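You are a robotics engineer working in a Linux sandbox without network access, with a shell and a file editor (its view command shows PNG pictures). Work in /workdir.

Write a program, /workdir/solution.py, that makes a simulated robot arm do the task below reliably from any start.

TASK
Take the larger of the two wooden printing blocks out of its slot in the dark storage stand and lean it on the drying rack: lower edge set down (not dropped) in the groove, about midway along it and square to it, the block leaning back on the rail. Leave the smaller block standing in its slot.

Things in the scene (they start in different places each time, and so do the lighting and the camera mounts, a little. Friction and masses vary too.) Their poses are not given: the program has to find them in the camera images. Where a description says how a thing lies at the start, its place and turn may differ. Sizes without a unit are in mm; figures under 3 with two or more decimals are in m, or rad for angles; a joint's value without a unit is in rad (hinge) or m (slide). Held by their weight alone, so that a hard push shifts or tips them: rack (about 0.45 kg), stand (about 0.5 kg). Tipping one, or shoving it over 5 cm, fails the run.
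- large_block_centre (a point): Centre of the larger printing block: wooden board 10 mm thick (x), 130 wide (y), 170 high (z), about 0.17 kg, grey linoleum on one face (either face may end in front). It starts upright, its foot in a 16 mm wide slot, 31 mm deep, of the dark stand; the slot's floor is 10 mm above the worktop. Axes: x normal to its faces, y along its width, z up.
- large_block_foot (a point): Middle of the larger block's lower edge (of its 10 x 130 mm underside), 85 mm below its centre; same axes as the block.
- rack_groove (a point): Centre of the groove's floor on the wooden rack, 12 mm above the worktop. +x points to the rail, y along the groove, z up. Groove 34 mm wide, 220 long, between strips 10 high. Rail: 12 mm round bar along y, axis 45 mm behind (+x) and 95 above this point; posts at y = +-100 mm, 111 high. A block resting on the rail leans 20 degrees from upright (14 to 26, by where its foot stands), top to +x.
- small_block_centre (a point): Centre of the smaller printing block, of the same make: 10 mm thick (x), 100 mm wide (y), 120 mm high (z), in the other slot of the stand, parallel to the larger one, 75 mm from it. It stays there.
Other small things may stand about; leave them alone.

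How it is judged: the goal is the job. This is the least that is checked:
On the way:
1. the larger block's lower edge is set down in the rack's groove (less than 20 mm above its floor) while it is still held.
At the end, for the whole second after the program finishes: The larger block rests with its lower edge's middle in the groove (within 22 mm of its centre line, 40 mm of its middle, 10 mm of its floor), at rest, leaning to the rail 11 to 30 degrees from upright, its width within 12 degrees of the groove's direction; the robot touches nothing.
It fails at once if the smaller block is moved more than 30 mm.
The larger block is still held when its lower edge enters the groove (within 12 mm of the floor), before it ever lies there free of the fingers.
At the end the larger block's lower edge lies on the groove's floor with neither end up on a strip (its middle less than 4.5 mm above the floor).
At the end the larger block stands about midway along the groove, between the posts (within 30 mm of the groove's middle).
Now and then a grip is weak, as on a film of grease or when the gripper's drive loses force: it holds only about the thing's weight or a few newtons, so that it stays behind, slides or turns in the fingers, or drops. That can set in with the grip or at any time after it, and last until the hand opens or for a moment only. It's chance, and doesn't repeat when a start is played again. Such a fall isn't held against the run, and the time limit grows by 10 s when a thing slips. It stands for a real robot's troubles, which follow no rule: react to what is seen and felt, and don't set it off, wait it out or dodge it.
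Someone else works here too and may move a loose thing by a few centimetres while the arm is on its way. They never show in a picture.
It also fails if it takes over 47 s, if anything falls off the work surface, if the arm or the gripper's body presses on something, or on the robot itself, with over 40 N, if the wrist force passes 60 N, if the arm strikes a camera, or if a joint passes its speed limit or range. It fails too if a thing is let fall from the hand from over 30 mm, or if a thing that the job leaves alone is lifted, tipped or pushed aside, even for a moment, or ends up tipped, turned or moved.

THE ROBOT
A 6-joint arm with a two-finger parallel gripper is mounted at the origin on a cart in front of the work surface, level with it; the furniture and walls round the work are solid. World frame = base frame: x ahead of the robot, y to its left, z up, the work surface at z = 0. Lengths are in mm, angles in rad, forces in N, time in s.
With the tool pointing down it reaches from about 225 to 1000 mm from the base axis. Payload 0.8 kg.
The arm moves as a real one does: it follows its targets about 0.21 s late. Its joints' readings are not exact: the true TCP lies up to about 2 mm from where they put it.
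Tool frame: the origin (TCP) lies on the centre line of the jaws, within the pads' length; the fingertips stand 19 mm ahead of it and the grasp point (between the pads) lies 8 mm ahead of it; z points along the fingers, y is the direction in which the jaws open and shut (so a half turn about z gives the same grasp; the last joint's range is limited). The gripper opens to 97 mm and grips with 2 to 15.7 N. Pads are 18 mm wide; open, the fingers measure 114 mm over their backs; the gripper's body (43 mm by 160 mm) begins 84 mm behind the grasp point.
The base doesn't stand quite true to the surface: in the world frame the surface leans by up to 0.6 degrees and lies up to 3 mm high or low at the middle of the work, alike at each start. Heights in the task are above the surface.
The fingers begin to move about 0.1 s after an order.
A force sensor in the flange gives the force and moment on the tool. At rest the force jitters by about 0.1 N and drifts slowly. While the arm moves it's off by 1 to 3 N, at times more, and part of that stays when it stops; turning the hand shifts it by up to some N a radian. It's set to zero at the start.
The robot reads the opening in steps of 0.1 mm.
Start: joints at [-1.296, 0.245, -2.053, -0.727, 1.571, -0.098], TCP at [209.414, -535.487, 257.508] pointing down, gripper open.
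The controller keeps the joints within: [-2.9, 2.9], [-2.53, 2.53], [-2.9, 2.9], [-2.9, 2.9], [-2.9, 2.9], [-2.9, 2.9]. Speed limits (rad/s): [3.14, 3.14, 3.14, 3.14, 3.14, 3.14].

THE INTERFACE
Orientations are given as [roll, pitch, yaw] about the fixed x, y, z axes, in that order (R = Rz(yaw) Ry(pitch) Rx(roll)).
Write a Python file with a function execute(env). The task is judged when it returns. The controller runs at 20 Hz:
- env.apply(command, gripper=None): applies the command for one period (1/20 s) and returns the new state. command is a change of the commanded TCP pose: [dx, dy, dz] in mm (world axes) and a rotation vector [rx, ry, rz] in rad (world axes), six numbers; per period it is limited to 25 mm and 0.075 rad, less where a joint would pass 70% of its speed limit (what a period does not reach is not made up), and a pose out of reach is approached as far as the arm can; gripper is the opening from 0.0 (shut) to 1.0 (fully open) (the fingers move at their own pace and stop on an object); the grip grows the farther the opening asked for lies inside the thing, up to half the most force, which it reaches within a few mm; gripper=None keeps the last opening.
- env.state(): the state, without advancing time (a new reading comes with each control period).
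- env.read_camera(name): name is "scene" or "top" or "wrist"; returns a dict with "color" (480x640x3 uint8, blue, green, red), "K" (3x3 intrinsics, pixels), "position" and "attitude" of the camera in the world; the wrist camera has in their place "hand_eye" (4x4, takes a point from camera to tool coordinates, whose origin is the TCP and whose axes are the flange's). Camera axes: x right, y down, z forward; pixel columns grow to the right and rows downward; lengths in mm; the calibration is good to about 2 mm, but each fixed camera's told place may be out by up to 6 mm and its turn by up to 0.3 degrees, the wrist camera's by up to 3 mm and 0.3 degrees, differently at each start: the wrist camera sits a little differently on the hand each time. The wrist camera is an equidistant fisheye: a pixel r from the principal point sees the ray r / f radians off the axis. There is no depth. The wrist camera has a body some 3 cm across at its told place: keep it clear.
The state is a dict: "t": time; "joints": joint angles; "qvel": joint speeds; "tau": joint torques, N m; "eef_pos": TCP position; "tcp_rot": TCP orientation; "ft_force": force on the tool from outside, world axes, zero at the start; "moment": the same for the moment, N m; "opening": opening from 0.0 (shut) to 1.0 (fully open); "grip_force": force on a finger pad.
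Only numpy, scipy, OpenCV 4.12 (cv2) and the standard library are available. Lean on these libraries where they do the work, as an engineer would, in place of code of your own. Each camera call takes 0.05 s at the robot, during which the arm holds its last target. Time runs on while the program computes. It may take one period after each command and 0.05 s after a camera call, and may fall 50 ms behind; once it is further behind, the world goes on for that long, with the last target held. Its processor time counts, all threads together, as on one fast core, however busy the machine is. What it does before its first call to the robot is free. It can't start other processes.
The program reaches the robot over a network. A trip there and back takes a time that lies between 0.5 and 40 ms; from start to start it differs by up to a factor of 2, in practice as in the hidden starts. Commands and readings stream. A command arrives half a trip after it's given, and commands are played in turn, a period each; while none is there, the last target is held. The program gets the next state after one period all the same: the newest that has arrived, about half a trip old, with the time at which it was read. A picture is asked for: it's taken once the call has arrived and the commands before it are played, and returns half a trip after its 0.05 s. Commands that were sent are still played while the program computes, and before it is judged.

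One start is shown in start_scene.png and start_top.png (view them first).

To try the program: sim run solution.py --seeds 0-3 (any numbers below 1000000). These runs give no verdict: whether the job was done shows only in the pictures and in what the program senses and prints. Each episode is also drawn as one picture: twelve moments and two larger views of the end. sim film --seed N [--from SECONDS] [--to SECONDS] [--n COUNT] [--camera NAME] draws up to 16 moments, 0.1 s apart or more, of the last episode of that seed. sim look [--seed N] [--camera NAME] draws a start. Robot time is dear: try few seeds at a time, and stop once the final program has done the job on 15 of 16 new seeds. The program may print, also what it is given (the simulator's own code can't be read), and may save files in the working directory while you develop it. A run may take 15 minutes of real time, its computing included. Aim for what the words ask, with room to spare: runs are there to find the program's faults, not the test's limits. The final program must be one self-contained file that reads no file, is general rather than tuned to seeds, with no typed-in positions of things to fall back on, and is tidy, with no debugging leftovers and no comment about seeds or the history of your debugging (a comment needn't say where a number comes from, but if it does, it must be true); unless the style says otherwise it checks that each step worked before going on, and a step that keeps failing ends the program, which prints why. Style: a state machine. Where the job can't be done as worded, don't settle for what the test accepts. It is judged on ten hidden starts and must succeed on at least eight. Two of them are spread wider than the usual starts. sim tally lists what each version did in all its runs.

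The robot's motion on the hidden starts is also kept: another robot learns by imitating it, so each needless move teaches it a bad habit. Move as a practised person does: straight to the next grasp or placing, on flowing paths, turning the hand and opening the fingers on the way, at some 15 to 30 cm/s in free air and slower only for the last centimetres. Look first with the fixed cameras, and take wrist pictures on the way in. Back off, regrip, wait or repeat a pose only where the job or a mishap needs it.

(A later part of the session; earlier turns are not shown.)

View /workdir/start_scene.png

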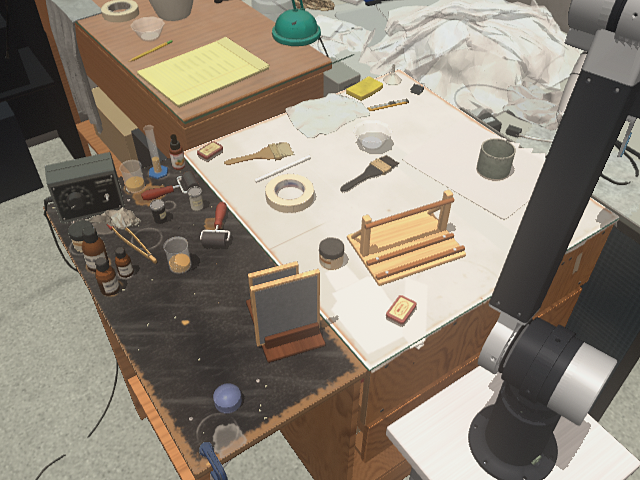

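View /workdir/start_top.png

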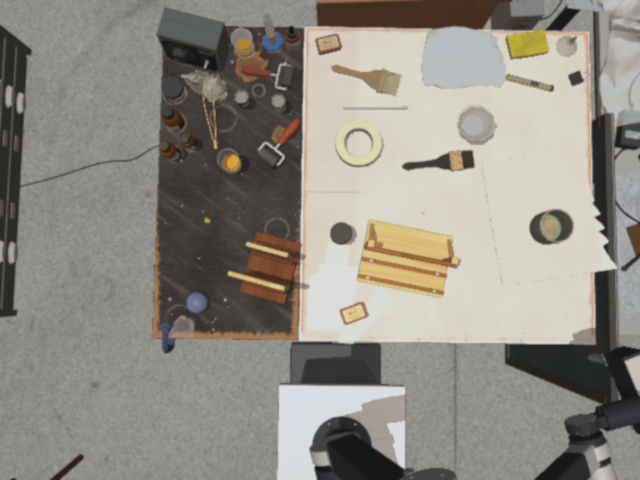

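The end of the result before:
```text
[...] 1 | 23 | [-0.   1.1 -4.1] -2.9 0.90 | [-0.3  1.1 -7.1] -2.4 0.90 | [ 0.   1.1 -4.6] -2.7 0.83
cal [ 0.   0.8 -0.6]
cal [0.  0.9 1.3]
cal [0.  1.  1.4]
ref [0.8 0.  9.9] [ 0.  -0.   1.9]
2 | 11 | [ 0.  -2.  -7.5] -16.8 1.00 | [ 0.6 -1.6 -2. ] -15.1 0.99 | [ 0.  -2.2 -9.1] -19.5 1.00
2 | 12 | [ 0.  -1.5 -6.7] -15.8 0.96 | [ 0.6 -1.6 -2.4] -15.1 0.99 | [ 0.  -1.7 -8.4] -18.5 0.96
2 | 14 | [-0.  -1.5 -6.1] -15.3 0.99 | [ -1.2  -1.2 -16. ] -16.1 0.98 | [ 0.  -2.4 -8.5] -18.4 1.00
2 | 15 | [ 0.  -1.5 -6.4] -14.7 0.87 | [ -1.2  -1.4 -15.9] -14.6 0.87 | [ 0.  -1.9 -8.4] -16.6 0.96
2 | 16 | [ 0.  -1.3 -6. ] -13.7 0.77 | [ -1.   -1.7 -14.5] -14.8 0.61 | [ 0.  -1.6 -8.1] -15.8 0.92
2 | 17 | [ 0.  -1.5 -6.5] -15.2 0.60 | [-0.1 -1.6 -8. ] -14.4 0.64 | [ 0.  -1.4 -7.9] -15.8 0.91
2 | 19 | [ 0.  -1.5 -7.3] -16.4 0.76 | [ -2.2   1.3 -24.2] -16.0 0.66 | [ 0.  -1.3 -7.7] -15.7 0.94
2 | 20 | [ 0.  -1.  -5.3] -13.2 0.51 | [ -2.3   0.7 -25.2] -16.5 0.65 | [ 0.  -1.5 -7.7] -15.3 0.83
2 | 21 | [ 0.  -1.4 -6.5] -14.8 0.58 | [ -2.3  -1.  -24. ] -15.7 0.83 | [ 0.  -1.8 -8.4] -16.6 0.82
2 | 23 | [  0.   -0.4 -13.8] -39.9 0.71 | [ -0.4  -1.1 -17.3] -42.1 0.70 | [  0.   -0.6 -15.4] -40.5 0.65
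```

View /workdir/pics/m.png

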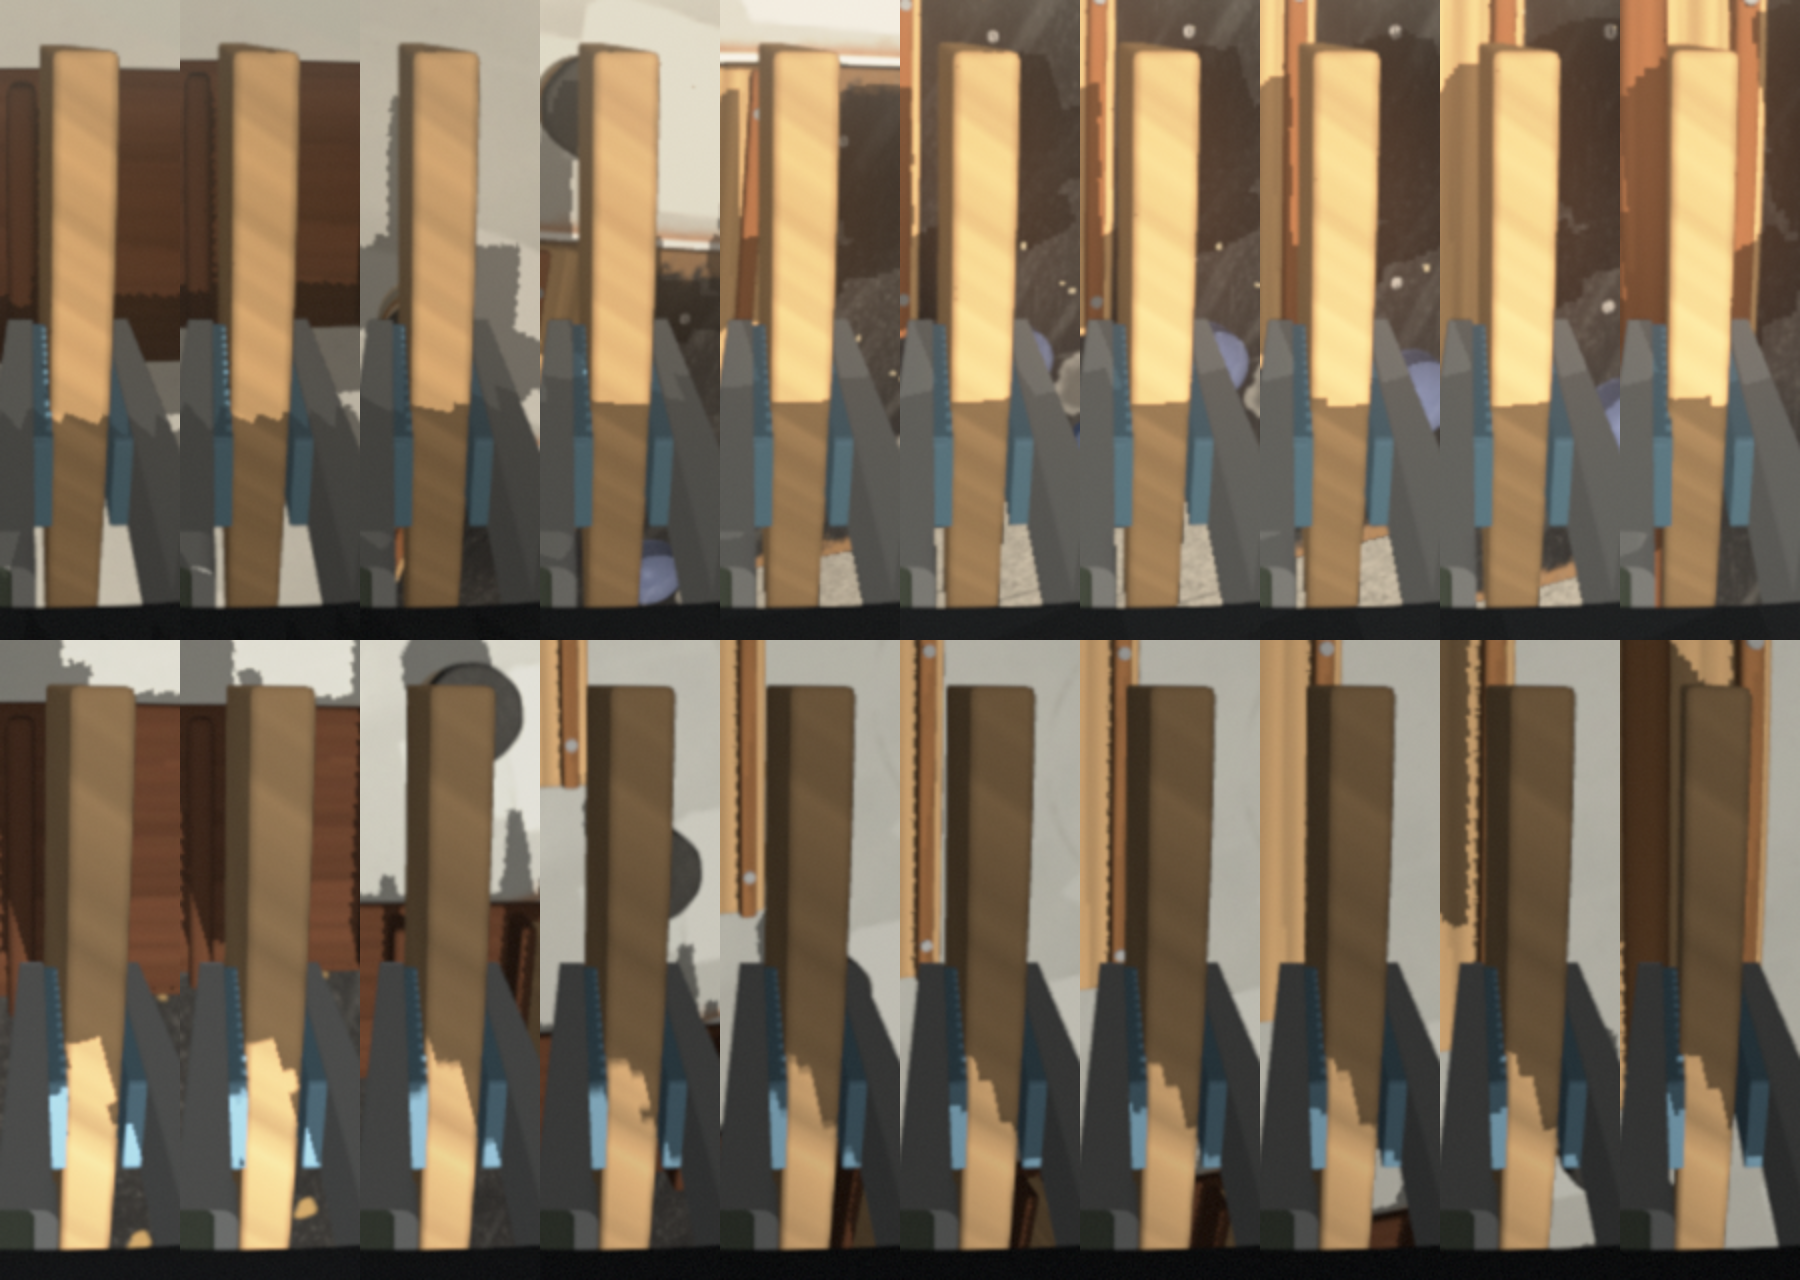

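```bash
cd /workdir; cat > solution.py <<'E'
"""Lean the larger printing block on the drying rack.

A state machine: survey -> reach -> grip -> carry -> set_down -> release -> verify,
with put_back, realign and relocate for mishaps.  Things are found by fitting edge
models, first to the fixed cameras' pictures, then to wrist pictures taken on the way in.

Poses are 4x4 matrices; lengths in mm, angles in rad, forces in N, time in s.
The block's frame is at the middle of its top edge, the rack's at the groove's centre.
"""
from collections import Counter, deque, namedtuple
from itertools import product

import cv2
import numpy as np
from scipy.optimize import brentq, least_squares
from scipy.spatial.transform import Rotation, Slerp

cv2.setNumThreads(1)

# The things
THICKNESS, WIDTH, HEIGHT = 10.0, 130.0, 170.0
SMALL_HEIGHT, SLOT_SPACING, SLOT_FLOOR = 120.0, 75.0, 10.0
GROOVE_FLOOR, STRIP_X, STRIP_SIZE = 12.0, 22.0, 10.0
RAIL_X, RAIL_Z, RAIL_RADIUS = 45.0, 95.0, 6.0
RACK_FRONT, RACK_BACK, RACK_HALF_LENGTH = -34.0, 123.0, 110.0
WORK_CENTRE, WORK_HALF_SIZE = (520.0, 0.0), (280.0, 480.0)  # the region searched

# The robot
PERIOD, PICTURE_TIME = 0.05, 0.05
FULL_OPENING, FINGERTIP = 97.0, 19.0
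WRIST_RANGE = 2.7  # the part of the last joint's range that plans may use

# The motion
GRASP_DEPTH = 22.0  # TCP below the block's top edge
REACH_OPENING, RELEASE_OPENING = 58.0, 38.0
CARRY_HEIGHT = 155.0  # foot above the groove: clears the smaller block and the posts
ENTRY_LEAN = np.radians(16.5)  # keeps the block off the rail until its foot is down
FEEL_HEIGHT = 13.0  # the floor is felt for from this far above it
CRUISE_SPEED, FEEL_SPEED, ACCELERATION, TURN_RATE = 280.0, 25.0, 600.0, 1.0
FIRM_GRIP, TOUCH_FORCE, BUMP_FORCE = 5.0, 1.6, 5.0
SLIP_LIMIT = 6.0
MAX_VISITS = 4

UP = np.array([0.0, 0.0, 1.0])


class Failure(Exception):
    """The job cannot be finished; the message says why."""


# ---------------------------------------------------------------- geometry

def pose(position=(0, 0, 0), rotvec=(0, 0, 0)):
    matrix = np.eye(4)
    matrix[:3, :3] = Rotation.from_rotvec(rotvec).as_matrix()
    matrix[:3, 3] = position
    return matrix


def pose_rpy(position, rpy):
    return pose(position, Rotation.from_euler("xyz", rpy).as_rotvec())


def transform(matrix, points):
    return points @ matrix[:3, :3].T + matrix[:3, 3]


def relative(base, frame):
    """The frame in the base's coordinates."""
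    return np.linalg.solve(base, frame)


def difference(start, end):
    """Shift and rotation vector, in world axes, that take start to end."""
    turn = Rotation.from_matrix(end[:3, :3] @ start[:3, :3].T).as_rotvec()
    return np.r_[end[:3, 3] - start[:3, 3], turn]


def displaced(frame, change):
    """The frame after a shift and a rotation about its own origin, in world axes."""
    result = pose(frame[:3, 3] + change[:3], change[3:])
    result[:3, :3] = result[:3, :3] @ frame[:3, :3]
    return result


def yaw_of(frame):
    return np.arctan2(-frame[0, 1], frame[1, 1])


def wrap(angle, period=2 * np.pi):
    return (angle + period / 2) % period - period / 2


def resting_lean(foot_x):
    """Lean of a block on the rail with its foot at foot_x from the groove's centre line."""
    def gap(lean):
        height = RAIL_Z - THICKNESS / 2 * np.sin(lean)
        return (RAIL_X - foot_x) * np.cos(lean) - height * np.sin(lean) - RAIL_RADIUS - THICKNESS / 2
    return brentq(gap, -0.5, 1.0)


HALF_TURN = pose(rotvec=(0, 0, np.pi))
GRASP = pose_rpy((0, 0, -GRASP_DEPTH), (np.pi, 0, -np.pi / 2))  # the tool in the block's frame
HELD = np.linalg.inv(GRASP)  # the block in the tool's frame


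# ---------------------------------------------------------------- vision

# Colour features: any wood, red-brown wood, pale wood, and "not a blue pad".
WOOD, RED, PALE, NOT_PAD = range(4)

# Points on an object's edges.  Going outward over an edge, its feature falls.
# An edge whose side faces the camera is seen `drop` lower, at the foot of that side.
Edges = namedtuple("Edges", "point outward along drop feature")


def edges(lines):
    rows = []
    for start, end, count, outward, drop, feature in lines:
        along = np.subtract(end, start) / np.linalg.norm(np.subtract(end, start))
        rows += [(point, outward, along, drop, feature) for point in np.linspace(start, end, count)]
    return Edges(*map(np.array, zip(*rows)))


def bar(x, z, width, ends, count, feature, drop=0.0):
    """The two long edges of a bar that runs along y."""
    return [((x + s * width / 2, ends[0], z), (x + s * width / 2, ends[1], z), count, (s, 0, 0), drop, feature)
            for s in (-1, 1)]


def bar_ends(xs, half_length, count, feature, drop=0.0):
    return [((xs[0], s * half_length, 0), (xs[1], s * half_length, 0), count, (0, s, 0), drop, feature)
            for s in (-1, 1)]


TOP_FACE = bar(0, 0, THICKNESS, (-60, 60), 10, PALE) + bar_ends((-2, 2), WIDTH / 2, 4, PALE)
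BLOCK = edges(TOP_FACE)
BOTH_BLOCKS = edges(TOP_FACE + bar(SLOT_SPACING, SMALL_HEIGHT - HEIGHT, THICKNESS, (-25, 25), 4, PALE))
BETWEEN_PADS = edges(bar(0, 0, THICKNESS, (-14, 0), 12, NOT_PAD))
RACK = edges(
    bar(-STRIP_X, STRIP_SIZE, STRIP_SIZE, (-98, 98), 7, RED, STRIP_SIZE)
    + bar(STRIP_X, STRIP_SIZE, STRIP_SIZE, (-98, 98), 7, RED, STRIP_SIZE)
    + bar(RAIL_X, RAIL_Z, 2 * RAIL_RADIUS, (-80, 80), 9, RED)
    + bar((RACK_FRONT + RACK_BACK) / 2, 0, RACK_BACK - RACK_FRONT, (-95, 95), 8, WOOD, GROOVE_FLOOR)
    + bar_ends((RACK_FRONT + 8, RACK_BACK - 8), RACK_HALF_LENGTH, 12, WOOD, GROOVE_FLOOR))

# How freely a fit may change x, y, z, roll, pitch and yaw.
ON_SURFACE = np.array([10, 10, 0, 0, 0, 0.2])
NEAR_SURFACE = np.array([10, 10, 1.5, 0, 0, 0.2])


class View:
    """A picture as colour features, and the camera that took it."""

    def __init__(self, picture, wrist_camera=None):
        self.fisheye = wrist_camera is not None
        self.camera = wrist_camera if self.fisheye else pose_rpy(picture["position"], picture["attitude"])
        self.focal, self.centre = picture["K"][0, 0], picture["K"][:2, 2]
        blue, green, red = cv2.split(picture["color"].astype(np.float32) + 10)
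        yellowness, redness = cv2.log(green / blue), cv2.log(red / green)  # hardly changed by shadows
        # Each feature is scaled so that a clear edge is a step of 1 or more.
        self.features = cv2.merge([yellowness / 0.15, redness / 0.1,
                                   (yellowness - redness) / 0.2 + (green - blue) / 25,
                                   np.clip(redness, -0.35, -0.05) / 0.1])

    def pixels(self, rays):
        depth = rays[..., 2:]
        if self.fisheye:
            off_axis = np.hypot(rays[..., :1], rays[..., 1:2]) + 1e-9
            depth = off_axis / np.arctan2(off_axis, depth)
        return (self.focal * rays[..., :2] / depth + self.centre).astype(np.float32)

    def sample(self, points):
        """The features at a 2-D array of world points; NaN where they cannot be seen."""
        where = self.pixels(transform(np.linalg.inv(self.camera), points))
        return cv2.remap(self.features, where, None, cv2.INTER_LINEAR, borderValue=(np.nan,) * 4)

    def hide(self, frame, *extents):
        """Blank out what lies behind a box, given by its x, y and z extents in the frame."""
        corners = transform(relative(self.camera, frame), np.array(list(product(*extents))))
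        hull = cv2.convexHull((corners[:, :2] / corners[:, 2:]).astype(np.float32))[:, 0]
        outline = np.linspace(hull, np.roll(hull, -1, 0), 12, axis=1).reshape(-1, 2)
        polygon = self.pixels(np.c_[outline, np.ones(len(outline))])
        cv2.fillPoly(self.features, [polygon.astype(np.int32)], (np.nan,) * 4)


def search(view, model, centre, half_size, yaws, step, count):
    """The best few upright poses of the model on a level grid about the centre."""
    margin = np.hypot(*model.point[:, :2].T).max() + 10
    reach = np.ceil((np.array(half_size) + margin) / step).astype(int)
    x, y = step * np.mgrid[-reach[0]:reach[0] + 1, -reach[1]:reach[1] + 1]
    heights, layer = np.unique(model.point[:, 2] - model.drop / 2, return_inverse=True)
    plans = np.stack([view.sample(centre + np.dstack([x, y, np.full(x.shape, z)])) for z in heights])

    def offsets(side):  # into the flattened plans, for each yaw and edge point
        px, py, _ = (model.point + 4 * side * model.outward).T / step
        turned = np.outer(np.exp(1j * yaws), px + 1j * py).round()
        return (((layer * x.shape[0] + turned.real) * x.shape[1] + turned.imag) * 4 + model.feature).astype(int)

    inside, outside, values = offsets(-1), offsets(1), plans.ravel()
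    wooden = plans[np.argmin(abs(heights)), ..., WOOD]
    allowed = (abs(x) <= half_size[0]) & (abs(y) <= half_size[1])
    if allowed.sum() > 5000:  # in a wide search, start only from the more wood-coloured cells
        allowed &= wooden > np.nanpercentile(wooden[allowed], 75)
    cell, turn = (a.ravel() for a in np.meshgrid(np.flatnonzero(allowed), np.arange(len(yaws))))
    score = np.zeros(len(cell), np.float32)
    for done, k in enumerate(np.random.default_rng(0).permutation(len(layer)), 1):
        fall = values[4 * cell + inside[turn, k]] - values[4 * cell + outside[turn, k]]
        score += np.nan_to_num(np.clip(fall, -1, 1), copy=False)
        if done % 6 == 0 and len(score) > 3000:  # drop the poses that are far behind
            kept = np.argpartition(-score, len(score) // 3)[:len(score) // 3]
            cell, turn, score = cell[kept], turn[kept], score[kept]
    found = []
    while len(found) < count and np.isfinite(score).any():
        best = np.argmax(score)
        bx, by = x.flat[cell[best]], y.flat[cell[best]]
        found.append(pose(centre + (bx, by, 0), (0, 0, yaws[turn[best]])))
        score[np.hypot(x.flat[cell] - bx, y.flat[cell] - by) < 15] = -np.inf
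    return found


def profiles(view, model, frame, offsets):
    """Each edge point's feature at offsets across its edge; also the points and the camera's place."""
    eye = relative(frame, view.camera)[:3, 3]
    facing = ((eye - model.point) * model.outward).sum(1) > 0
    points = model.point - np.outer(facing * model.drop, UP)
    values = view.sample(transform(frame, points[:, None] + offsets[:, None] * model.outward[:, None]))
    return values[np.arange(len(points)), :, model.feature], points, eye


def support(view, model, frame):
    """The share of the model's edge points that the picture confirms, and the share in sight."""
    inside, outside = profiles(view, model, frame, np.array([-3.0, 3.0]))[0].T
    fall = np.clip(inside - outside, -1, 1)
    return np.nansum(fall) / len(fall), np.isfinite(fall).mean()


def refine(view, model, frame, freedom, spans=(6, 3)):
    """Move the frame so that the model's edges lie on the picture's, looked for within each span in turn."""
    for span in spans:
        offsets = np.arange(-span - 1.5, span + 1.6, 0.5)
        values, points, eye = profiles(view, model, frame, offsets)
        fall = np.nan_to_num(values[:, :-6] - values[:, 6:])
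        peak = fall.max(1, keepdims=True)
        near_peak = abs(np.arange(fall.shape[1]) - fall.argmax(1)[:, None]) <= 6
        weight = np.maximum(fall - 0.6 * peak, 0) * near_peak + 1e-9
        shift = model.outward * (weight @ offsets[3:-3] / weight.sum(1))[:, None]
        # Each edge point must lie in the plane through the camera and the edge as seen.
        normal = np.cross(points + shift - eye, model.along)
        normal /= np.linalg.norm(normal, axis=1, keepdims=True)
        clear = peak[:, 0] > 0.4
        a = np.vstack([np.c_[normal, np.cross(points, normal)][clear] * freedom, 0.5 * np.eye(6)])
        b = np.r_[(normal * shift).sum(1)[clear], np.zeros(6)]
        fit = least_squares(lambda v: a @ v - b, np.zeros(6), lambda v: a.copy(),
                            loss="soft_l1", f_scale=0.5, ftol=1e-3)
        frame = frame @ pose(*np.split(fit.x * freedom, 2))
    return frame


def find(views, model, height):
    """Search the whole work area in each view in turn until a pose holds good in all."""
    def rating(frame):
        return np.mean([support(v, model, refine(v, model, frame, ON_SURFACE, (16, 6, 3)))[0] for v in views])

    rated = []
    for view in views:
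        for guess in search(view, model, np.array([*WORK_CENTRE, height]), WORK_HALF_SIZE,
                            np.radians(np.arange(0, 360, 5)), 4.0, 3):
            frame = refine(view, model, guess, ON_SURFACE)
            rated.append((rating(frame), frame))
        score, frame = max(rated, key=lambda entry: entry[0])
        if score > 0.8:
            break
    return frame if score > 0.6 else None


def track(view, model, frame, least_match):
    """The pose of a thing that was last at the frame and may have been moved since, or None."""
    if support(view, model, frame)[1] < 0.5:
        return None
    yaws = yaw_of(frame) + np.radians(np.arange(-20, 21, 4))
    rated = []
    for guess in [frame] + search(view, model, frame[:3, 3], (65, 65), yaws, 3.0, 1):
        guess = displaced(frame, np.r_[guess[:3, 3] - frame[:3, 3], 0, 0, wrap(yaw_of(guess) - yaw_of(frame))])
        guess = refine(view, model, guess, NEAR_SURFACE)
        rated.append((*support(view, model, guess), guess))
    stayed, moved = rated
    confirmed, in_sight, frame = moved if moved[0] > stayed[0] + 0.04 else stayed
    return frame if confirmed >= least_match * max(in_sight, 0.5) else None


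# ---------------------------------------------------------------- motion

class Robot:
    """The arm's commanded pose and its senses."""

    def __init__(self, env):
        self.env = env
        self.state = env.state()
        self.commanded = self.tool
        self.hand_eye = None
        self.forces = deque([self.state["ft_force"][2]], maxlen=10)
        self.commanded_at = self.state["t"]

    @property
    def tool(self):
        return pose_rpy(self.state["eef_pos"], self.state["tcp_rot"])

    @property
    def opening(self):
        return self.state["opening"] * FULL_OPENING

    @property
    def push(self):
        """How far the upward force on the tool has just risen."""
        return self.forces[-1] - np.median(self.forces)

    def command(self, target=None, opening=None):
        """One period toward the target, in a step small enough for the controller to take whole."""
        change = np.zeros(6) if target is None else difference(self.commanded, target)
        shift, turn = np.linalg.norm(change[:3]), np.linalg.norm(change[3:])
        change /= max(1, shift / 24, turn / 0.07, (turn + shift / np.hypot(*self.commanded[:2, 3])) / 0.09)
        self.commanded = displaced(self.commanded, change)
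        self.commanded_at = self.state["t"]
        self.state = self.env.apply(change, None if opening is None else opening / FULL_OPENING)
        self.forces.append(self.state["ft_force"][2])

    def wait(self, done, seconds, opening=None):
        for _ in range(round(seconds / PERIOD)):
            self.command(opening=opening)
            if done():
                return True
        return False

    def stop_pressing(self):
        """Take back the part of a descent that the arm has not yet made."""
        lead = max(self.tool[2, 3] - self.commanded[2, 3], 0)
        self.command(pose(lead * UP) @ self.commanded)

    def fixed_view(self, name):
        view = View(self.env.read_camera(name))
        self.state = self.env.state()
        return view

    def wrist_view(self):
        """A wrist picture, and the tool's pose at the moment it was taken."""
        before, start = self.tool, self.state["t"]
        picture = self.env.read_camera("wrist")
        self.state = self.env.state()
        share = 1 - PICTURE_TIME / max(self.state["t"] - start, PICTURE_TIME)
        tool = displaced(before, share * difference(before, self.tool))
        if self.hand_eye is None:
            self.hand_eye = self.centred_on_pads(picture)
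        return View(picture, tool @ self.hand_eye), tool

    def centred_on_pads(self, picture):
        """The wrist camera's place, corrected sideways so that the open pads lie evenly about the TCP."""
        told = picture["hand_eye"]
        view = View(picture, told)
        gap = edges(bar(0, 0, self.opening, (-5, 5), 8, NOT_PAD))
        expected = pose((0, 0, FINGERTIP - 1), (0, 0, np.pi / 2))
        seen = refine(view, gap, expected, np.array([10, 0, 5, 0, 0, 0]))
        return pose((0, -seen[1, 3], 0)) @ told if support(view, gap, seen)[0] > 0.8 else told

    def hide_hand(self, view, tool):
        view.hide(tool, (-60, 12), (-120, 120), (-100, -76))
        for side in (-1, 1):
            inner = side * self.opening / 2
            view.hide(tool, (-10, 10), (inner, inner + side * 10), (-76, FINGERTIP + 1))
            view.hide(tool, (-21, 21), (inner + side * 8, side * 90), (-90, -76))

    def wrist_angle_at(self, tool):
        """Roughly the last joint's angle once the downward hand has turned the short way to a pose."""
        now = self.tool
        swing = np.arctan2(tool[1, 3], tool[0, 3]) - np.arctan2(now[1, 3], now[0, 3])
        return self.state["joints"][5] + swing - wrap(yaw_of(tool) - yaw_of(now))

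    def handier(self, frame, to_tool):
        """The frame or its half turn: the one with less turning of the hand, within the wrist's range."""
        def cost(option):
            tool = option @ to_tool
            excess = max(abs(self.wrist_angle_at(tool)) - WRIST_RANGE, 0)
            return 100 * excess + abs(wrap(yaw_of(tool) - yaw_of(self.commanded)))
        return min(frame, frame @ HALF_TURN, key=cost)


def arch(start, leave, level, entry, goal):
    """Points from start straight up by leave, round and along at a level, round to entry and on to goal."""
    def corner(a, b, c):
        u = np.linspace(0, 1, 16)[:, None]
        return (1 - u) ** 2 * a + 2 * u * (1 - u) * b + u ** 2 * c

    left = start + leave * UP
    level = max(level, left[2], entry[2])
    first, second = np.r_[left[:2], level], np.r_[entry[:2], level]
    run = (second - first) * min(0.5, 120 / (np.linalg.norm(second - first) + 1e-9))
    return np.vstack([start, corner(left, first, first + run), corner(second - run, second, entry), goal])


class Move:
    """Takes a frame fixed to the tool along a path to a goal that may be corrected on the way.

    Iterating runs the move, a period at a time, and yields the distance left.
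    `speeds` are (distance left, speed) pairs; the turn is made between `straight` distances from the two ends.
    """

    def __init__(self, robot, points, goal, speeds, carried=np.eye(4), straight=(0, 0), opening=None):
        self.robot, self.points, self.planned, self.opening = robot, np.array(points), goal, opening
        self.speeds, self.to_tool = np.transpose(speeds), np.linalg.inv(carried)
        self.along = np.r_[0, np.cumsum(np.linalg.norm(np.diff(self.points, axis=0), axis=1))]
        self.length = self.along[-1]
        self.turn = Slerp([0, 1], Rotation.from_matrix([(robot.commanded @ carried)[:3, :3], goal[:3, :3]]))
        self.turn_from = min(straight[0], 0.4 * self.length)
        self.turn_over = max(self.length - straight[1] - self.turn_from, 0.2 * self.length, 1e-6)
        angle = np.linalg.norm(difference(robot.commanded @ carried, goal)[3:])
        self.top_speed = TURN_RATE * self.turn_over / (angle + 1e-6)
        self.correction, self.wanted = np.zeros(6), np.zeros(6)

    def retarget(self, goal):
        self.wanted = difference(self.planned, goal)

    @property
    def pending(self):
        """Sideways distance of the correction that is still to be made."""
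        return np.linalg.norm((self.wanted - self.correction)[:2])

    def __iter__(self):
        gone, speed = 0.0, 0.0
        while gone < self.length or self.pending > 0.5:
            # After a picture, some of the time lost is made up, which keeps the arm's speed even.
            elapsed = np.clip(self.robot.state["t"] - self.robot.commanded_at, PERIOD, 2 * PERIOD) if gone else PERIOD
            speed = min(speed + ACCELERATION * PERIOD, np.interp(self.length - gone, *self.speeds), self.top_speed)
            gone = min(gone + speed * elapsed, self.length)
            self.correction += (self.wanted - self.correction) * min(0.35, 6 / (self.pending + 1e-9))
            share = np.clip((gone - self.turn_from) / self.turn_over, 0, 1)
            frame = pose([np.interp(gone, self.along, axis) for axis in self.points.T],
                         self.turn(share ** 2 * (3 - 2 * share)).as_rotvec())
            self.robot.command(displaced(frame, self.correction) @ self.to_tool, self.opening)
            yield self.length - gone

    def run(self):
        for _ in self:
            pass


def straight_move(robot, goal, speed, carried=np.eye(4), opening=None):
    points = [(robot.commanded @ carried)[:3, 3], goal[:3, 3]]
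    return Move(robot, points, goal, [(0, min(speed, 30)), (30, speed)], carried, opening=opening)


def due(marks, left):
    """True when the distance left has passed the next marks, which are then used up."""
    passed = [mark for mark in marks if left <= mark]
    marks[:] = [mark for mark in marks if left > mark]
    return bool(passed)


# ---------------------------------------------------------------- the job

class Job:
    """Each state is a method that returns the next state, or None when the job is done."""

    def __init__(self, env):
        self.robot = Robot(env)
        self.block = self.rack = None
        self.from_stand = True  # False when the block is taken up again from the rack
        self.pinch = HELD  # the block between the pads, as seen just after gripping
        self.slide = 0.0  # how far it has slid down the fingers since
        self.facing = np.eye(4)  # none or a half turn: which face goes to the rail

    def run(self):
        state, visits = self.survey, Counter()
        while state:
            visits[state.__name__] += 1
            if visits[state.__name__] > MAX_VISITS:
                raise Failure(f"'{state.__name__}' was tried {MAX_VISITS} times without success")
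            state = state()

    def note(self, message):
        print(f"{self.robot.state['t']:.1f} s: {message}")

    # -- what is known and seen

    @property
    def foot(self):
        """The held block's lower edge in the tool's frame."""
        return HELD @ pose((0, 0, -HEIGHT - self.slide))

    @property
    def holding(self):
        return abs(self.robot.opening - THICKNESS) < 4

    def placing(self, height):
        """The foot's pose at a height above the groove's floor."""
        lift = height + THICKNESS / 2 * np.sin(ENTRY_LEAN)
        return self.rack @ pose(lift * UP, (0, ENTRY_LEAN, 0)) @ self.facing

    def look_at_block(self):
        view, tool = self.robot.wrist_view()
        self.robot.hide_hand(view, tool)
        seen = track(view, BLOCK, self.block, 0.75)
        if seen is not None:
            self.block = seen
        return seen is not None

    def measure_slide(self, view, tool):
        seen = refine(view, BETWEEN_PADS, tool @ self.pinch @ pose(-self.slide * UP), 100 * np.r_[UP, 0, 0, 0], (4, 2))
        self.slide = float(np.clip(-relative(tool @ self.pinch, seen)[2, 3], 0, GRASP_DEPTH + FINGERTIP))

    def look_at_rack(self, touching=False):
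        view, tool = self.robot.wrist_view()
        if not touching:
            self.measure_slide(view, tool)
        self.robot.hide_hand(view, tool)
        view.hide(tool @ HELD, (-6, 6), (-WIDTH / 2 - 2, WIDTH / 2 + 2), (-HEIGHT - self.slide, 0))
        seen = track(view, RACK, self.rack, 0.5)
        if seen is not None:
            self.rack = seen
        return seen is not None

    # -- the states

    def survey(self):
        views = [self.robot.fixed_view(name) for name in ("top", "scene")]
        self.robot.wrist_view()  # the first one calibrates the camera on the pads
        block = find(views, BOTH_BLOCKS, SLOT_FLOOR + HEIGHT)
        self.rack = find(views, RACK, GROOVE_FLOOR)
        if block is None or self.rack is None:
            self.note("the blocks or the rack were not found")
            return self.survey
        self.block = self.robot.handier(block, GRASP)
        return self.reach

    def reach(self):
        """Swing over the block and down round its top edge."""
        robot, goal = self.robot, self.block @ GRASP
        start, entry = robot.commanded[:3, 3], transform(self.block, (FINGERTIP + 14) * UP)
        far = np.linalg.norm((entry - start)[:2]) > 100
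        points = arch(start, max(entry[2] - start[2], 0), entry[2] + (45 if far else 10), entry, goal[:3, 3])
        move = Move(robot, points, goal, [(0, 30), (20, 90), (60, 115), (130, 190), (230, CRUISE_SPEED)],
                    straight=(0, 70), opening=REACH_OPENING)
        marks, seen = [135, 80, 45, 12], False
        for left in move:
            if left < 55 and robot.push > BUMP_FORCE:
                robot.stop_pressing()
                self.note("a finger landed on something")
                return self.relocate
            if left > 0 and due(marks, left):
                seen = self.look_at_block()
                move.retarget(self.block @ GRASP)
                if left <= 45 and not seen:
                    self.note("the block is not under the hand")
                    return self.relocate
                if 12 < left <= 80 and move.pending > 15:
                    self.note("the block has been moved")
                    return self.reach
        return self.grip if seen else self.relocate

    def grip(self):
        robot = self.robot
        if not (robot.wait(lambda: robot.state["grip_force"] > FIRM_GRIP and self.holding, 0.9, opening=0)):
            self.note(f"no firm grip (opening {robot.opening:.1f} mm, {robot.state['grip_force']:.1f} N)")
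            return self.regrip if self.holding else self.relocate
        view, tool = robot.wrist_view()
        self.pinch = relative(tool, refine(view, BETWEEN_PADS, tool @ HELD, np.array([5, 0, 0, 0, 0, 0]), (4, 2)))
        self.slide = 0.0
        lean = self.rack @ pose(rotvec=(0, ENTRY_LEAN, 0))
        self.facing = relative(lean, robot.handier(lean, np.linalg.inv(self.foot)))
        return self.carry if self.from_stand else self.realign

    def regrip(self):
        """Open the hand round the standing block and take hold again at the full depth."""
        self.robot.wait(lambda: self.robot.opening > 25, 0.6, opening=RELEASE_OPENING)
        if not self.look_at_block():
            return self.relocate
        straight_move(self.robot, self.block @ GRASP, 80).run()
        return self.grip

    def carry(self):
        """Draw the block out of its slot and swing it over to just above the groove."""
        return self.bring(leave=65, level=CARRY_HEIGHT, from_slot=True)

    def realign(self):
        """Bring the block over the groove from close by."""
        height = relative(self.rack, self.robot.commanded @ self.foot)[2, 3]
        return self.bring(leave=max(30 - height, 0), level=40, from_slot=False)

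    def bring(self, leave, level, from_slot):
        robot, foot, goal = self.robot, self.foot, self.placing(FEEL_HEIGHT)
        start, lifted_from, slide = (robot.commanded @ foot)[:3, 3], robot.tool[2, 3], self.slide
        points = arch(start, leave, self.rack[2, 3] + level, self.placing(min(level, 45) - 5)[:3, 3], goal[:3, 3])
        move = Move(robot, points, goal, [(0, FEEL_SPEED), (12, 65), (45, 130), (170, CRUISE_SPEED)],
                    foot, straight=(leave + 40, 50))
        cruise = move.top_speed
        marks = [230, 120, 50, 12]
        for left in move:
            if not self.holding:
                self.note("the block has slipped out of the fingers")
                return self.relocate
            if from_slot:
                move.top_speed = 130
                if robot.tool[2, 3] - lifted_from > 16:
                    from_slot, move.top_speed = False, cruise
                    self.measure_slide(*robot.wrist_view())
                    print("DBG lift slide %.1f" % self.slide)
                    if self.slide > SLIP_LIMIT or robot.state["grip_force"] < FIRM_GRIP:
                        self.note("the grip is slipping")
                        return self.put_back
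            elif left < 80 and robot.push > BUMP_FORCE:
                robot.stop_pressing()
                self.note("the block met something above the groove")
                self.look_at_rack()
                return self.realign
            elif left > 0 and due(marks, left):
                ok = self.look_at_rack()
                print("DBG rack", round(left), ok, self.rack[:3, 3].round(1), round(np.degrees(yaw_of(self.rack)), 1), "slide %.1f" % self.slide)
                move.retarget(self.placing(FEEL_HEIGHT + self.slide - slide))
                if left <= 12 and move.pending > 6:
                    self.note("the rack has been moved")
                    return self.realign
        return self.set_down

    def lower(self, distance):
        """Go slowly down until the block touches something; False if it does not."""
        robot = self.robot
        for _ in range(int(distance / (FEEL_SPEED * PERIOD))):
            robot.command(pose(-FEEL_SPEED * PERIOD * UP) @ robot.commanded)
            if robot.push > TOUCH_FORCE:
                robot.stop_pressing()
                return True
            if not self.holding:
                break
        return False

    def put_back(self):
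        """Let a slipping block down in its slot again."""
        robot = self.robot
        robot.stop_pressing()
        rest = pose((self.slide + 3) * UP) @ self.block @ GRASP
        for _ in straight_move(robot, rest, 80):
            if robot.push > BUMP_FORCE:
                robot.stop_pressing()
                break
        else:
            self.lower(10)
        return self.regrip if self.holding else self.relocate

    def set_down(self):
        """Feel for the groove's floor, check the place, and tip the block back to the rail."""
        robot = self.robot
        touched = self.lower(FEEL_HEIGHT + 18)
        if not self.holding:
            self.note("the block has slipped out of the fingers")
            return self.relocate
        foot = robot.tool @ self.foot
        seen = self.look_at_rack(touching=True)
        x, y, z = relative(self.rack, foot)[:3, 3]
        print("DBG down", touched, seen, np.round([x, y, z], 1), round(robot.state["t"], 1))
        if not touched or abs(x) > 9 or abs(y) > 15 or z > STRIP_SIZE + 3:
            self.note(f"the foot is not on the groove's floor (off by {x:.0f}, {y:.0f}, {z:.0f} mm)")
            return self.realign
        rest = resting_lean(x) - np.radians(0.5)
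        foot = robot.commanded @ self.foot
        self.tip(foot, self.rack[:3, 1] * (rest - ENTRY_LEAN))
        return self.release

    def tip(self, foot, turn, periods=7):
        for share in (1 - np.cos(np.linspace(0, np.pi, periods + 1)[1:])) / 2:
            self.robot.command(displaced(foot, np.r_[0, 0, 0, share * turn]) @ np.linalg.inv(self.foot))

    def release(self):
        robot = self.robot
        robot.wait(lambda: False, 0.1)
        if not robot.wait(lambda: robot.opening > 25, 1.0, opening=RELEASE_OPENING):
            self.note("the fingers did not open")
            return self.release
        straight_move(robot, robot.commanded @ pose((0, 0, -GRASP_DEPTH - FINGERTIP - 25)), 160).run()
        robot.wait(lambda: False, 0.2)
        return self.verify

    def seen_leaning(self, view):
        """The top edge of a block that leans on the rail, in the rack's frame, or None."""
        rack = track(view, RACK, self.rack, 0.4)
        rack = self.rack if rack is None else rack
        expected = rack @ pose(2 * UP, (0, resting_lean(0), 0)) @ pose(HEIGHT * UP)
        top = track(view, BLOCK, expected, 0.6)
        print("DBG lean", None if top is None else (relative(rack, top)[:3, 3].round(1), support(view, BLOCK, top)))
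        return None if top is None else relative(rack, top)

    def verify(self):
        robot = self.robot
        view, tool = robot.wrist_view()
        robot.hide_hand(view, tool)
        self.seen_leaning(view)
        self.seen_leaning(robot.fixed_view("scene"))
        return None

    def relocate(self):
        """Open the hand, rise clear and look where the block is."""
        robot = self.robot
        robot.wait(lambda: robot.opening > 25, 0.6, opening=REACH_OPENING)
        clear = max(self.block[2, 3] + 70 - robot.commanded[2, 3], 0)
        straight_move(robot, pose(clear * UP) @ robot.commanded, 150).run()
        robot.wait(lambda: False, 0.2)
        if self.look_at_block():
            return self.reach
        robot.fixed_view("scene"), robot.fixed_view("top")
        raise Failure("the block is lost")


def execute(env):
    try:
        Job(env).run()
    except Failure as failure:
        print(f"Stopped: {failure}")
E
cat > dev/t4.py <<'E'
import pickle,time,sys
sys.path.insert(0,".")
from solution import *
import solution as S
np.set_printoptions(precision=1,suppress=True)
class E:
    def __init__(s,st): s.st=st
    def state(s): return s.st
for s in range(24):
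    d=pickle.load(open(f"data/s{s}.pkl","rb")); r=Robot(E(d["state"]))
    t=time.process_time()
    V=[View(d["top"]),View(d["scene"])]
    b=find(V,BOTH_BLOCKS,180); t1=time.process_time()-t; k=find(V,RACK,12)
    print(s,b[:2,3],round(np.degrees(yaw_of(b))),k[:2,3],round(np.degrees(yaw_of(k))),"%.2f %.2f"%(t1,time.process_time()-t),"cal %.1f"%(r.centred_on_pads(d["wrist"])-d["wrist"]["hand_eye"])[1,3])
ims=[]
for seed,b0,r0 in ((1,pose((520,-240,180),(0,0,-2.73)),pose((442,232,12),(0,0,-.045))),(2,pose((552,143.5,180),(0,0,2.845)),pose((509,-188,12),(0,0,-.225)))):
    C=[e for e in pickle.load(open(f"logs/s{seed}.pkl","rb")) if e[0]=="cam"]
    class En:
        def state(s): return s.st
        def read_camera(s,n): s.st=s.e[4]; return s.e[2]
    en=En(); en.st=C[2][3]; J=Job(en); J.block=b0; J.rack=r0
    oh=J.robot.wrist_view; last=[]
    def wv():
        v=oh(); last[:]=v; return v
    J.robot.wrist_view=wv
    for i,e in enumerate(C):
        if e[1]!="wrist": continue
        en.e=e; J.robot.state=e[3]; t=time.process_time()
        if i==2: J.robot.wrist_view(); continue
        if i<11: ok=J.look_at_block(); m,f=BLOCK,J.block
        elif i==11:
            view,tool=J.robot.wrist_view(); J.pinch = relative(tool, refine(view, BETWEEN_PADS, tool @ HELD, np.array([5, 0, 0, 0, 0, 0]), (4, 2))); print(relative(HELD,J.pinch)[:3,3]); continue
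        elif i<24: ok=J.look_at_rack(); m,f=RACK,J.rack
        else:
            view,tool=J.robot.wrist_view(); J.robot.hide_hand(view,tool); J.seen_leaning(view); continue
        print(seed,i,ok,f[:3,3],"%.1f"%np.degrees(yaw_of(f)),np.round(support(last[0],m,f),2).tolist(),"slide %.1f"%J.slide,"%.0f ms"%(1000*(time.process_time()-t)))
        if i in (5,9,10,16,21,23):
            o=e[2]["color"].copy(); k=np.isnan(last[0].features[...,0]); o[k]=o[k]//2+np.array([0,60,0],np.uint8)
            for u in last[0].pixels(transform(relative(last[0].camera,f),m.point)): cv2.circle(o,tuple(np.rint(u).astype(int).tolist()),1,(255,0,0),-1)
            ims.append(o)
cv2.imwrite("pics/m.png",np.vstack([np.hstack(ims[i:i+3]) for i in range(0,12,3)]))
E
export OMP_NUM_THREADS=1 OPENBLAS_NUM_THREADS=1; python3 dev/t4.py
```

View /workdir/pics/m.png

```text
0 [472.7 205.7] -14 [ 436.8 -162.3] 6 0.32 0.56 cal -1.0
1 [ 524.4 -240.2] -156 [442.6 232.7] -2 0.32 0.61 cal 1.8
2 [552.2 142.1] 164 [ 509.5 -188.6] -13 0.25 0.54 cal -0.8
3 [ 490.4 -236.5] 16 [495.1  95. ] -10 0.25 0.51 cal -0.3
4 [556.2 159.1] 150 [ 421.5 -139.8] -10 0.24 0.51 cal -0.2
5 [ 342.9 -241.7] -1 [478.1 227.9] -13 0.24 0.52 cal -1.0
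6 [608.7 280.6] 161 [ 432.6 -126.9] -5 0.25 0.53 cal -1.1
7 [ 468.5 -111.6] -20 [465.7 233.5] 10 0.26 0.57 cal 0.7
8 [551.6 133.9] -10 [ 481.6 -146.1] -4 0.27 0.59 cal 0.7
9 [ 617.3 -213.1] 172 [512.9 206.1] 12 0.28 0.59 cal -1.5
10 [489.2 177.1] 169 [ 464.7 -254.3] 10 0.17 0.36 cal 1.8
11 [571.1 217.4] 160 [ 356.7 -216.2] -11 0.18 0.38 cal -1.2
12 [ 506.4 -125.8] 13 [445.8 286.2] -11 0.17 0.39 cal 0.1
13 [ 474.4 -176.2] 16 [431.6 239.2] -14 0.19 0.40 cal -1.8
14 [ 413.  -161.3] 21 [520.8 313.3] 6 0.20 0.42 cal 0.0
15 [443.9 232.6] 168 [ 430.9 -122.3] -4 0.20 0.43 cal 2.5
16 [ 346.8 -272.8] -35 [390.9 278.3] 10 0.27 0.62 cal 0.3
17 [443.7 208.1] 3 [ 462.9 -208.7] 3 0.31 0.61 cal 0.2
18 [ 550.1 -130.5] -179 [398.8 179.7] 2 0.33 0.71 cal -0.7
19 [ 511.9 -168.1] 169 [440.1 228.8] 1 0.33 0.67 cal 0.0
20 [ 474.8 -168.4] -12 [422. 182.] 14 0.32 0.64 cal -0.5
21 [585.5 262. ] -7 [440.3 -85.3] -11 0.31 0.65 cal -0.5
22 [ 454.8 -126.4] -164 [540.  279.6] 9 0.31 0.66 cal -0.6
23 [660.8 194.2] 180 [ 516.2 -112. ] -8 0.33 0.58 cal -0.5
1 3 False [ 520. -240.  180.] -156.4 [-0.16, 0.57] slide 0.0 56 ms
1 4 True [ 528.5 -247.2  182.2] -155.7 [0.79, 0.79] slide 0.0 58 ms
1 5 True [ 528.2 -247.1  182.3] -156.2 [0.75, 0.75] slide 0.0 23 ms
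1 6 True [ 527.2 -247.7  179.5] -155.6 [0.65, 0.71] slide 0.0 36 ms
1 7 True [ 527.4 -247.4  179.2] -156.4 [0.93, 1.0] slide 0.0 26 ms
1 8 True [ 527.3 -247.3  180.1] -156.7 [0.92, 1.0] slide 0.0 44 ms
1 9 True [ 527.3 -247.3  179.3] -156.7 [0.95, 1.0] slide 0.0 53 ms
1 10 True [ 527.  -247.2  179.3] -156.8 [0.69, 0.71] slide 0.0 38 ms
[-0.2 -0.   0. ]
1 12 False [442. 232.  12.] -2.6 [0.0, 0.0] slide 0.0 18 ms
1 14 False [442. 232.  12.] -2.6 [0.02, 0.1] slide 0.1 20 ms
1 15 False [442. 232.  12.] -2.6 [0.07, 0.3] slide 0.2 20 ms
1 16 True [448.7 227.   16.1] -2.8 [0.5, 0.73] slide 0.2 70 ms
1 17 True [449.4 225.5  14.9] -2.9 [0.69, 0.95] slide 0.0 73 ms
1 19 True [449.2 225.5  13.5] -3.0 [0.6, 0.87] slide 0.0 67 ms
1 20 True [448.2 225.1  13.2] -2.8 [0.54, 0.81] slide 0.0 66 ms
1 21 True [448.5 224.8  12.9] -3.0 [0.55, 0.74] slide 0.2 70 ms
1 23 True [449.4 225.   12. ] -3.4 [0.42, 0.56] slide 4.2 72 ms
DBG lean (array([ 58. , -18. , 150.9]), (np.float32(0.7094962), np.float64(0.7857142857142857)))
DBG lean (array([ 61.2,   0.3, 158.2]), (np.float32(0.7415328), np.float64(1.0)))
2 3 False [552.  143.5 180. ] 163.0 [0.0, 0.0] slide 0.0 11 ms
2 4 False [552.  143.5 180. ] 163.0 [0.0, 0.0] slide 0.0 11 ms
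2 5 False [552.  143.5 180. ] 163.0 [0.29, 0.29] slide 0.0 12 ms
2 6 True [549.9 143.9 178.5] 163.1 [0.86, 0.86] slide 0.0 45 ms
2 7 True [549.  143.3 176.6] 162.9 [1.0, 1.0] slide 0.0 40 ms
2 8 True [549.  142.9 177.4] 163.2 [1.0, 1.0] slide 0.0 35 ms
2 9 True [549.  142.8 176.2] 163.2 [0.99, 1.0] slide 0.0 35 ms
2 10 True [549.6 142.8 181.8] 164.0 [0.64, 0.64] slide 0.0 84 ms
[ 0.1  0.  -0. ]
2 12 False [ 509. -188.   12.] -12.9 [0.0, 0.01] slide 0.5 17 ms
2 14 True [ 504.  -189.3   15.2] -13.1 [0.53, 0.53] slide 0.6 64 ms
2 15 True [ 504.  -191.    14.4] -13.3 [0.85, 0.93] slide 0.5 73 ms
2 16 True [ 504.7 -190.2   14.6] -13.6 [0.63, 0.9] slide 0.6 70 ms
2 17 True [ 504.4 -188.2   11.3] -13.3 [0.58, 0.81] slide 0.6 67 ms
2 19 True [ 504.  -187.9   11.7] -13.3 [0.65, 0.81] slide 0.4 66 ms
2 20 True [ 505.3 -187.9   11.9] -13.7 [0.59, 0.74] slide 0.6 65 ms
2 21 True [ 520.9 -197.1   12.9] -13.7 [0.56, 0.76] slide 0.5 67 ms
2 23 True [ 521.9 -197.    13.5] -14.0 [0.42, 0.51] slide 6.9 69 ms
DBG lean (array([ 59.2, -15.7, 165.6]), (np.float32(0.59640926), np.float64(0.7142857142857143)))
DBG lean (array([ 56.4,  -9.4, 162.8]), (np.float32(0.6414369), np.float64(1.0)))
```

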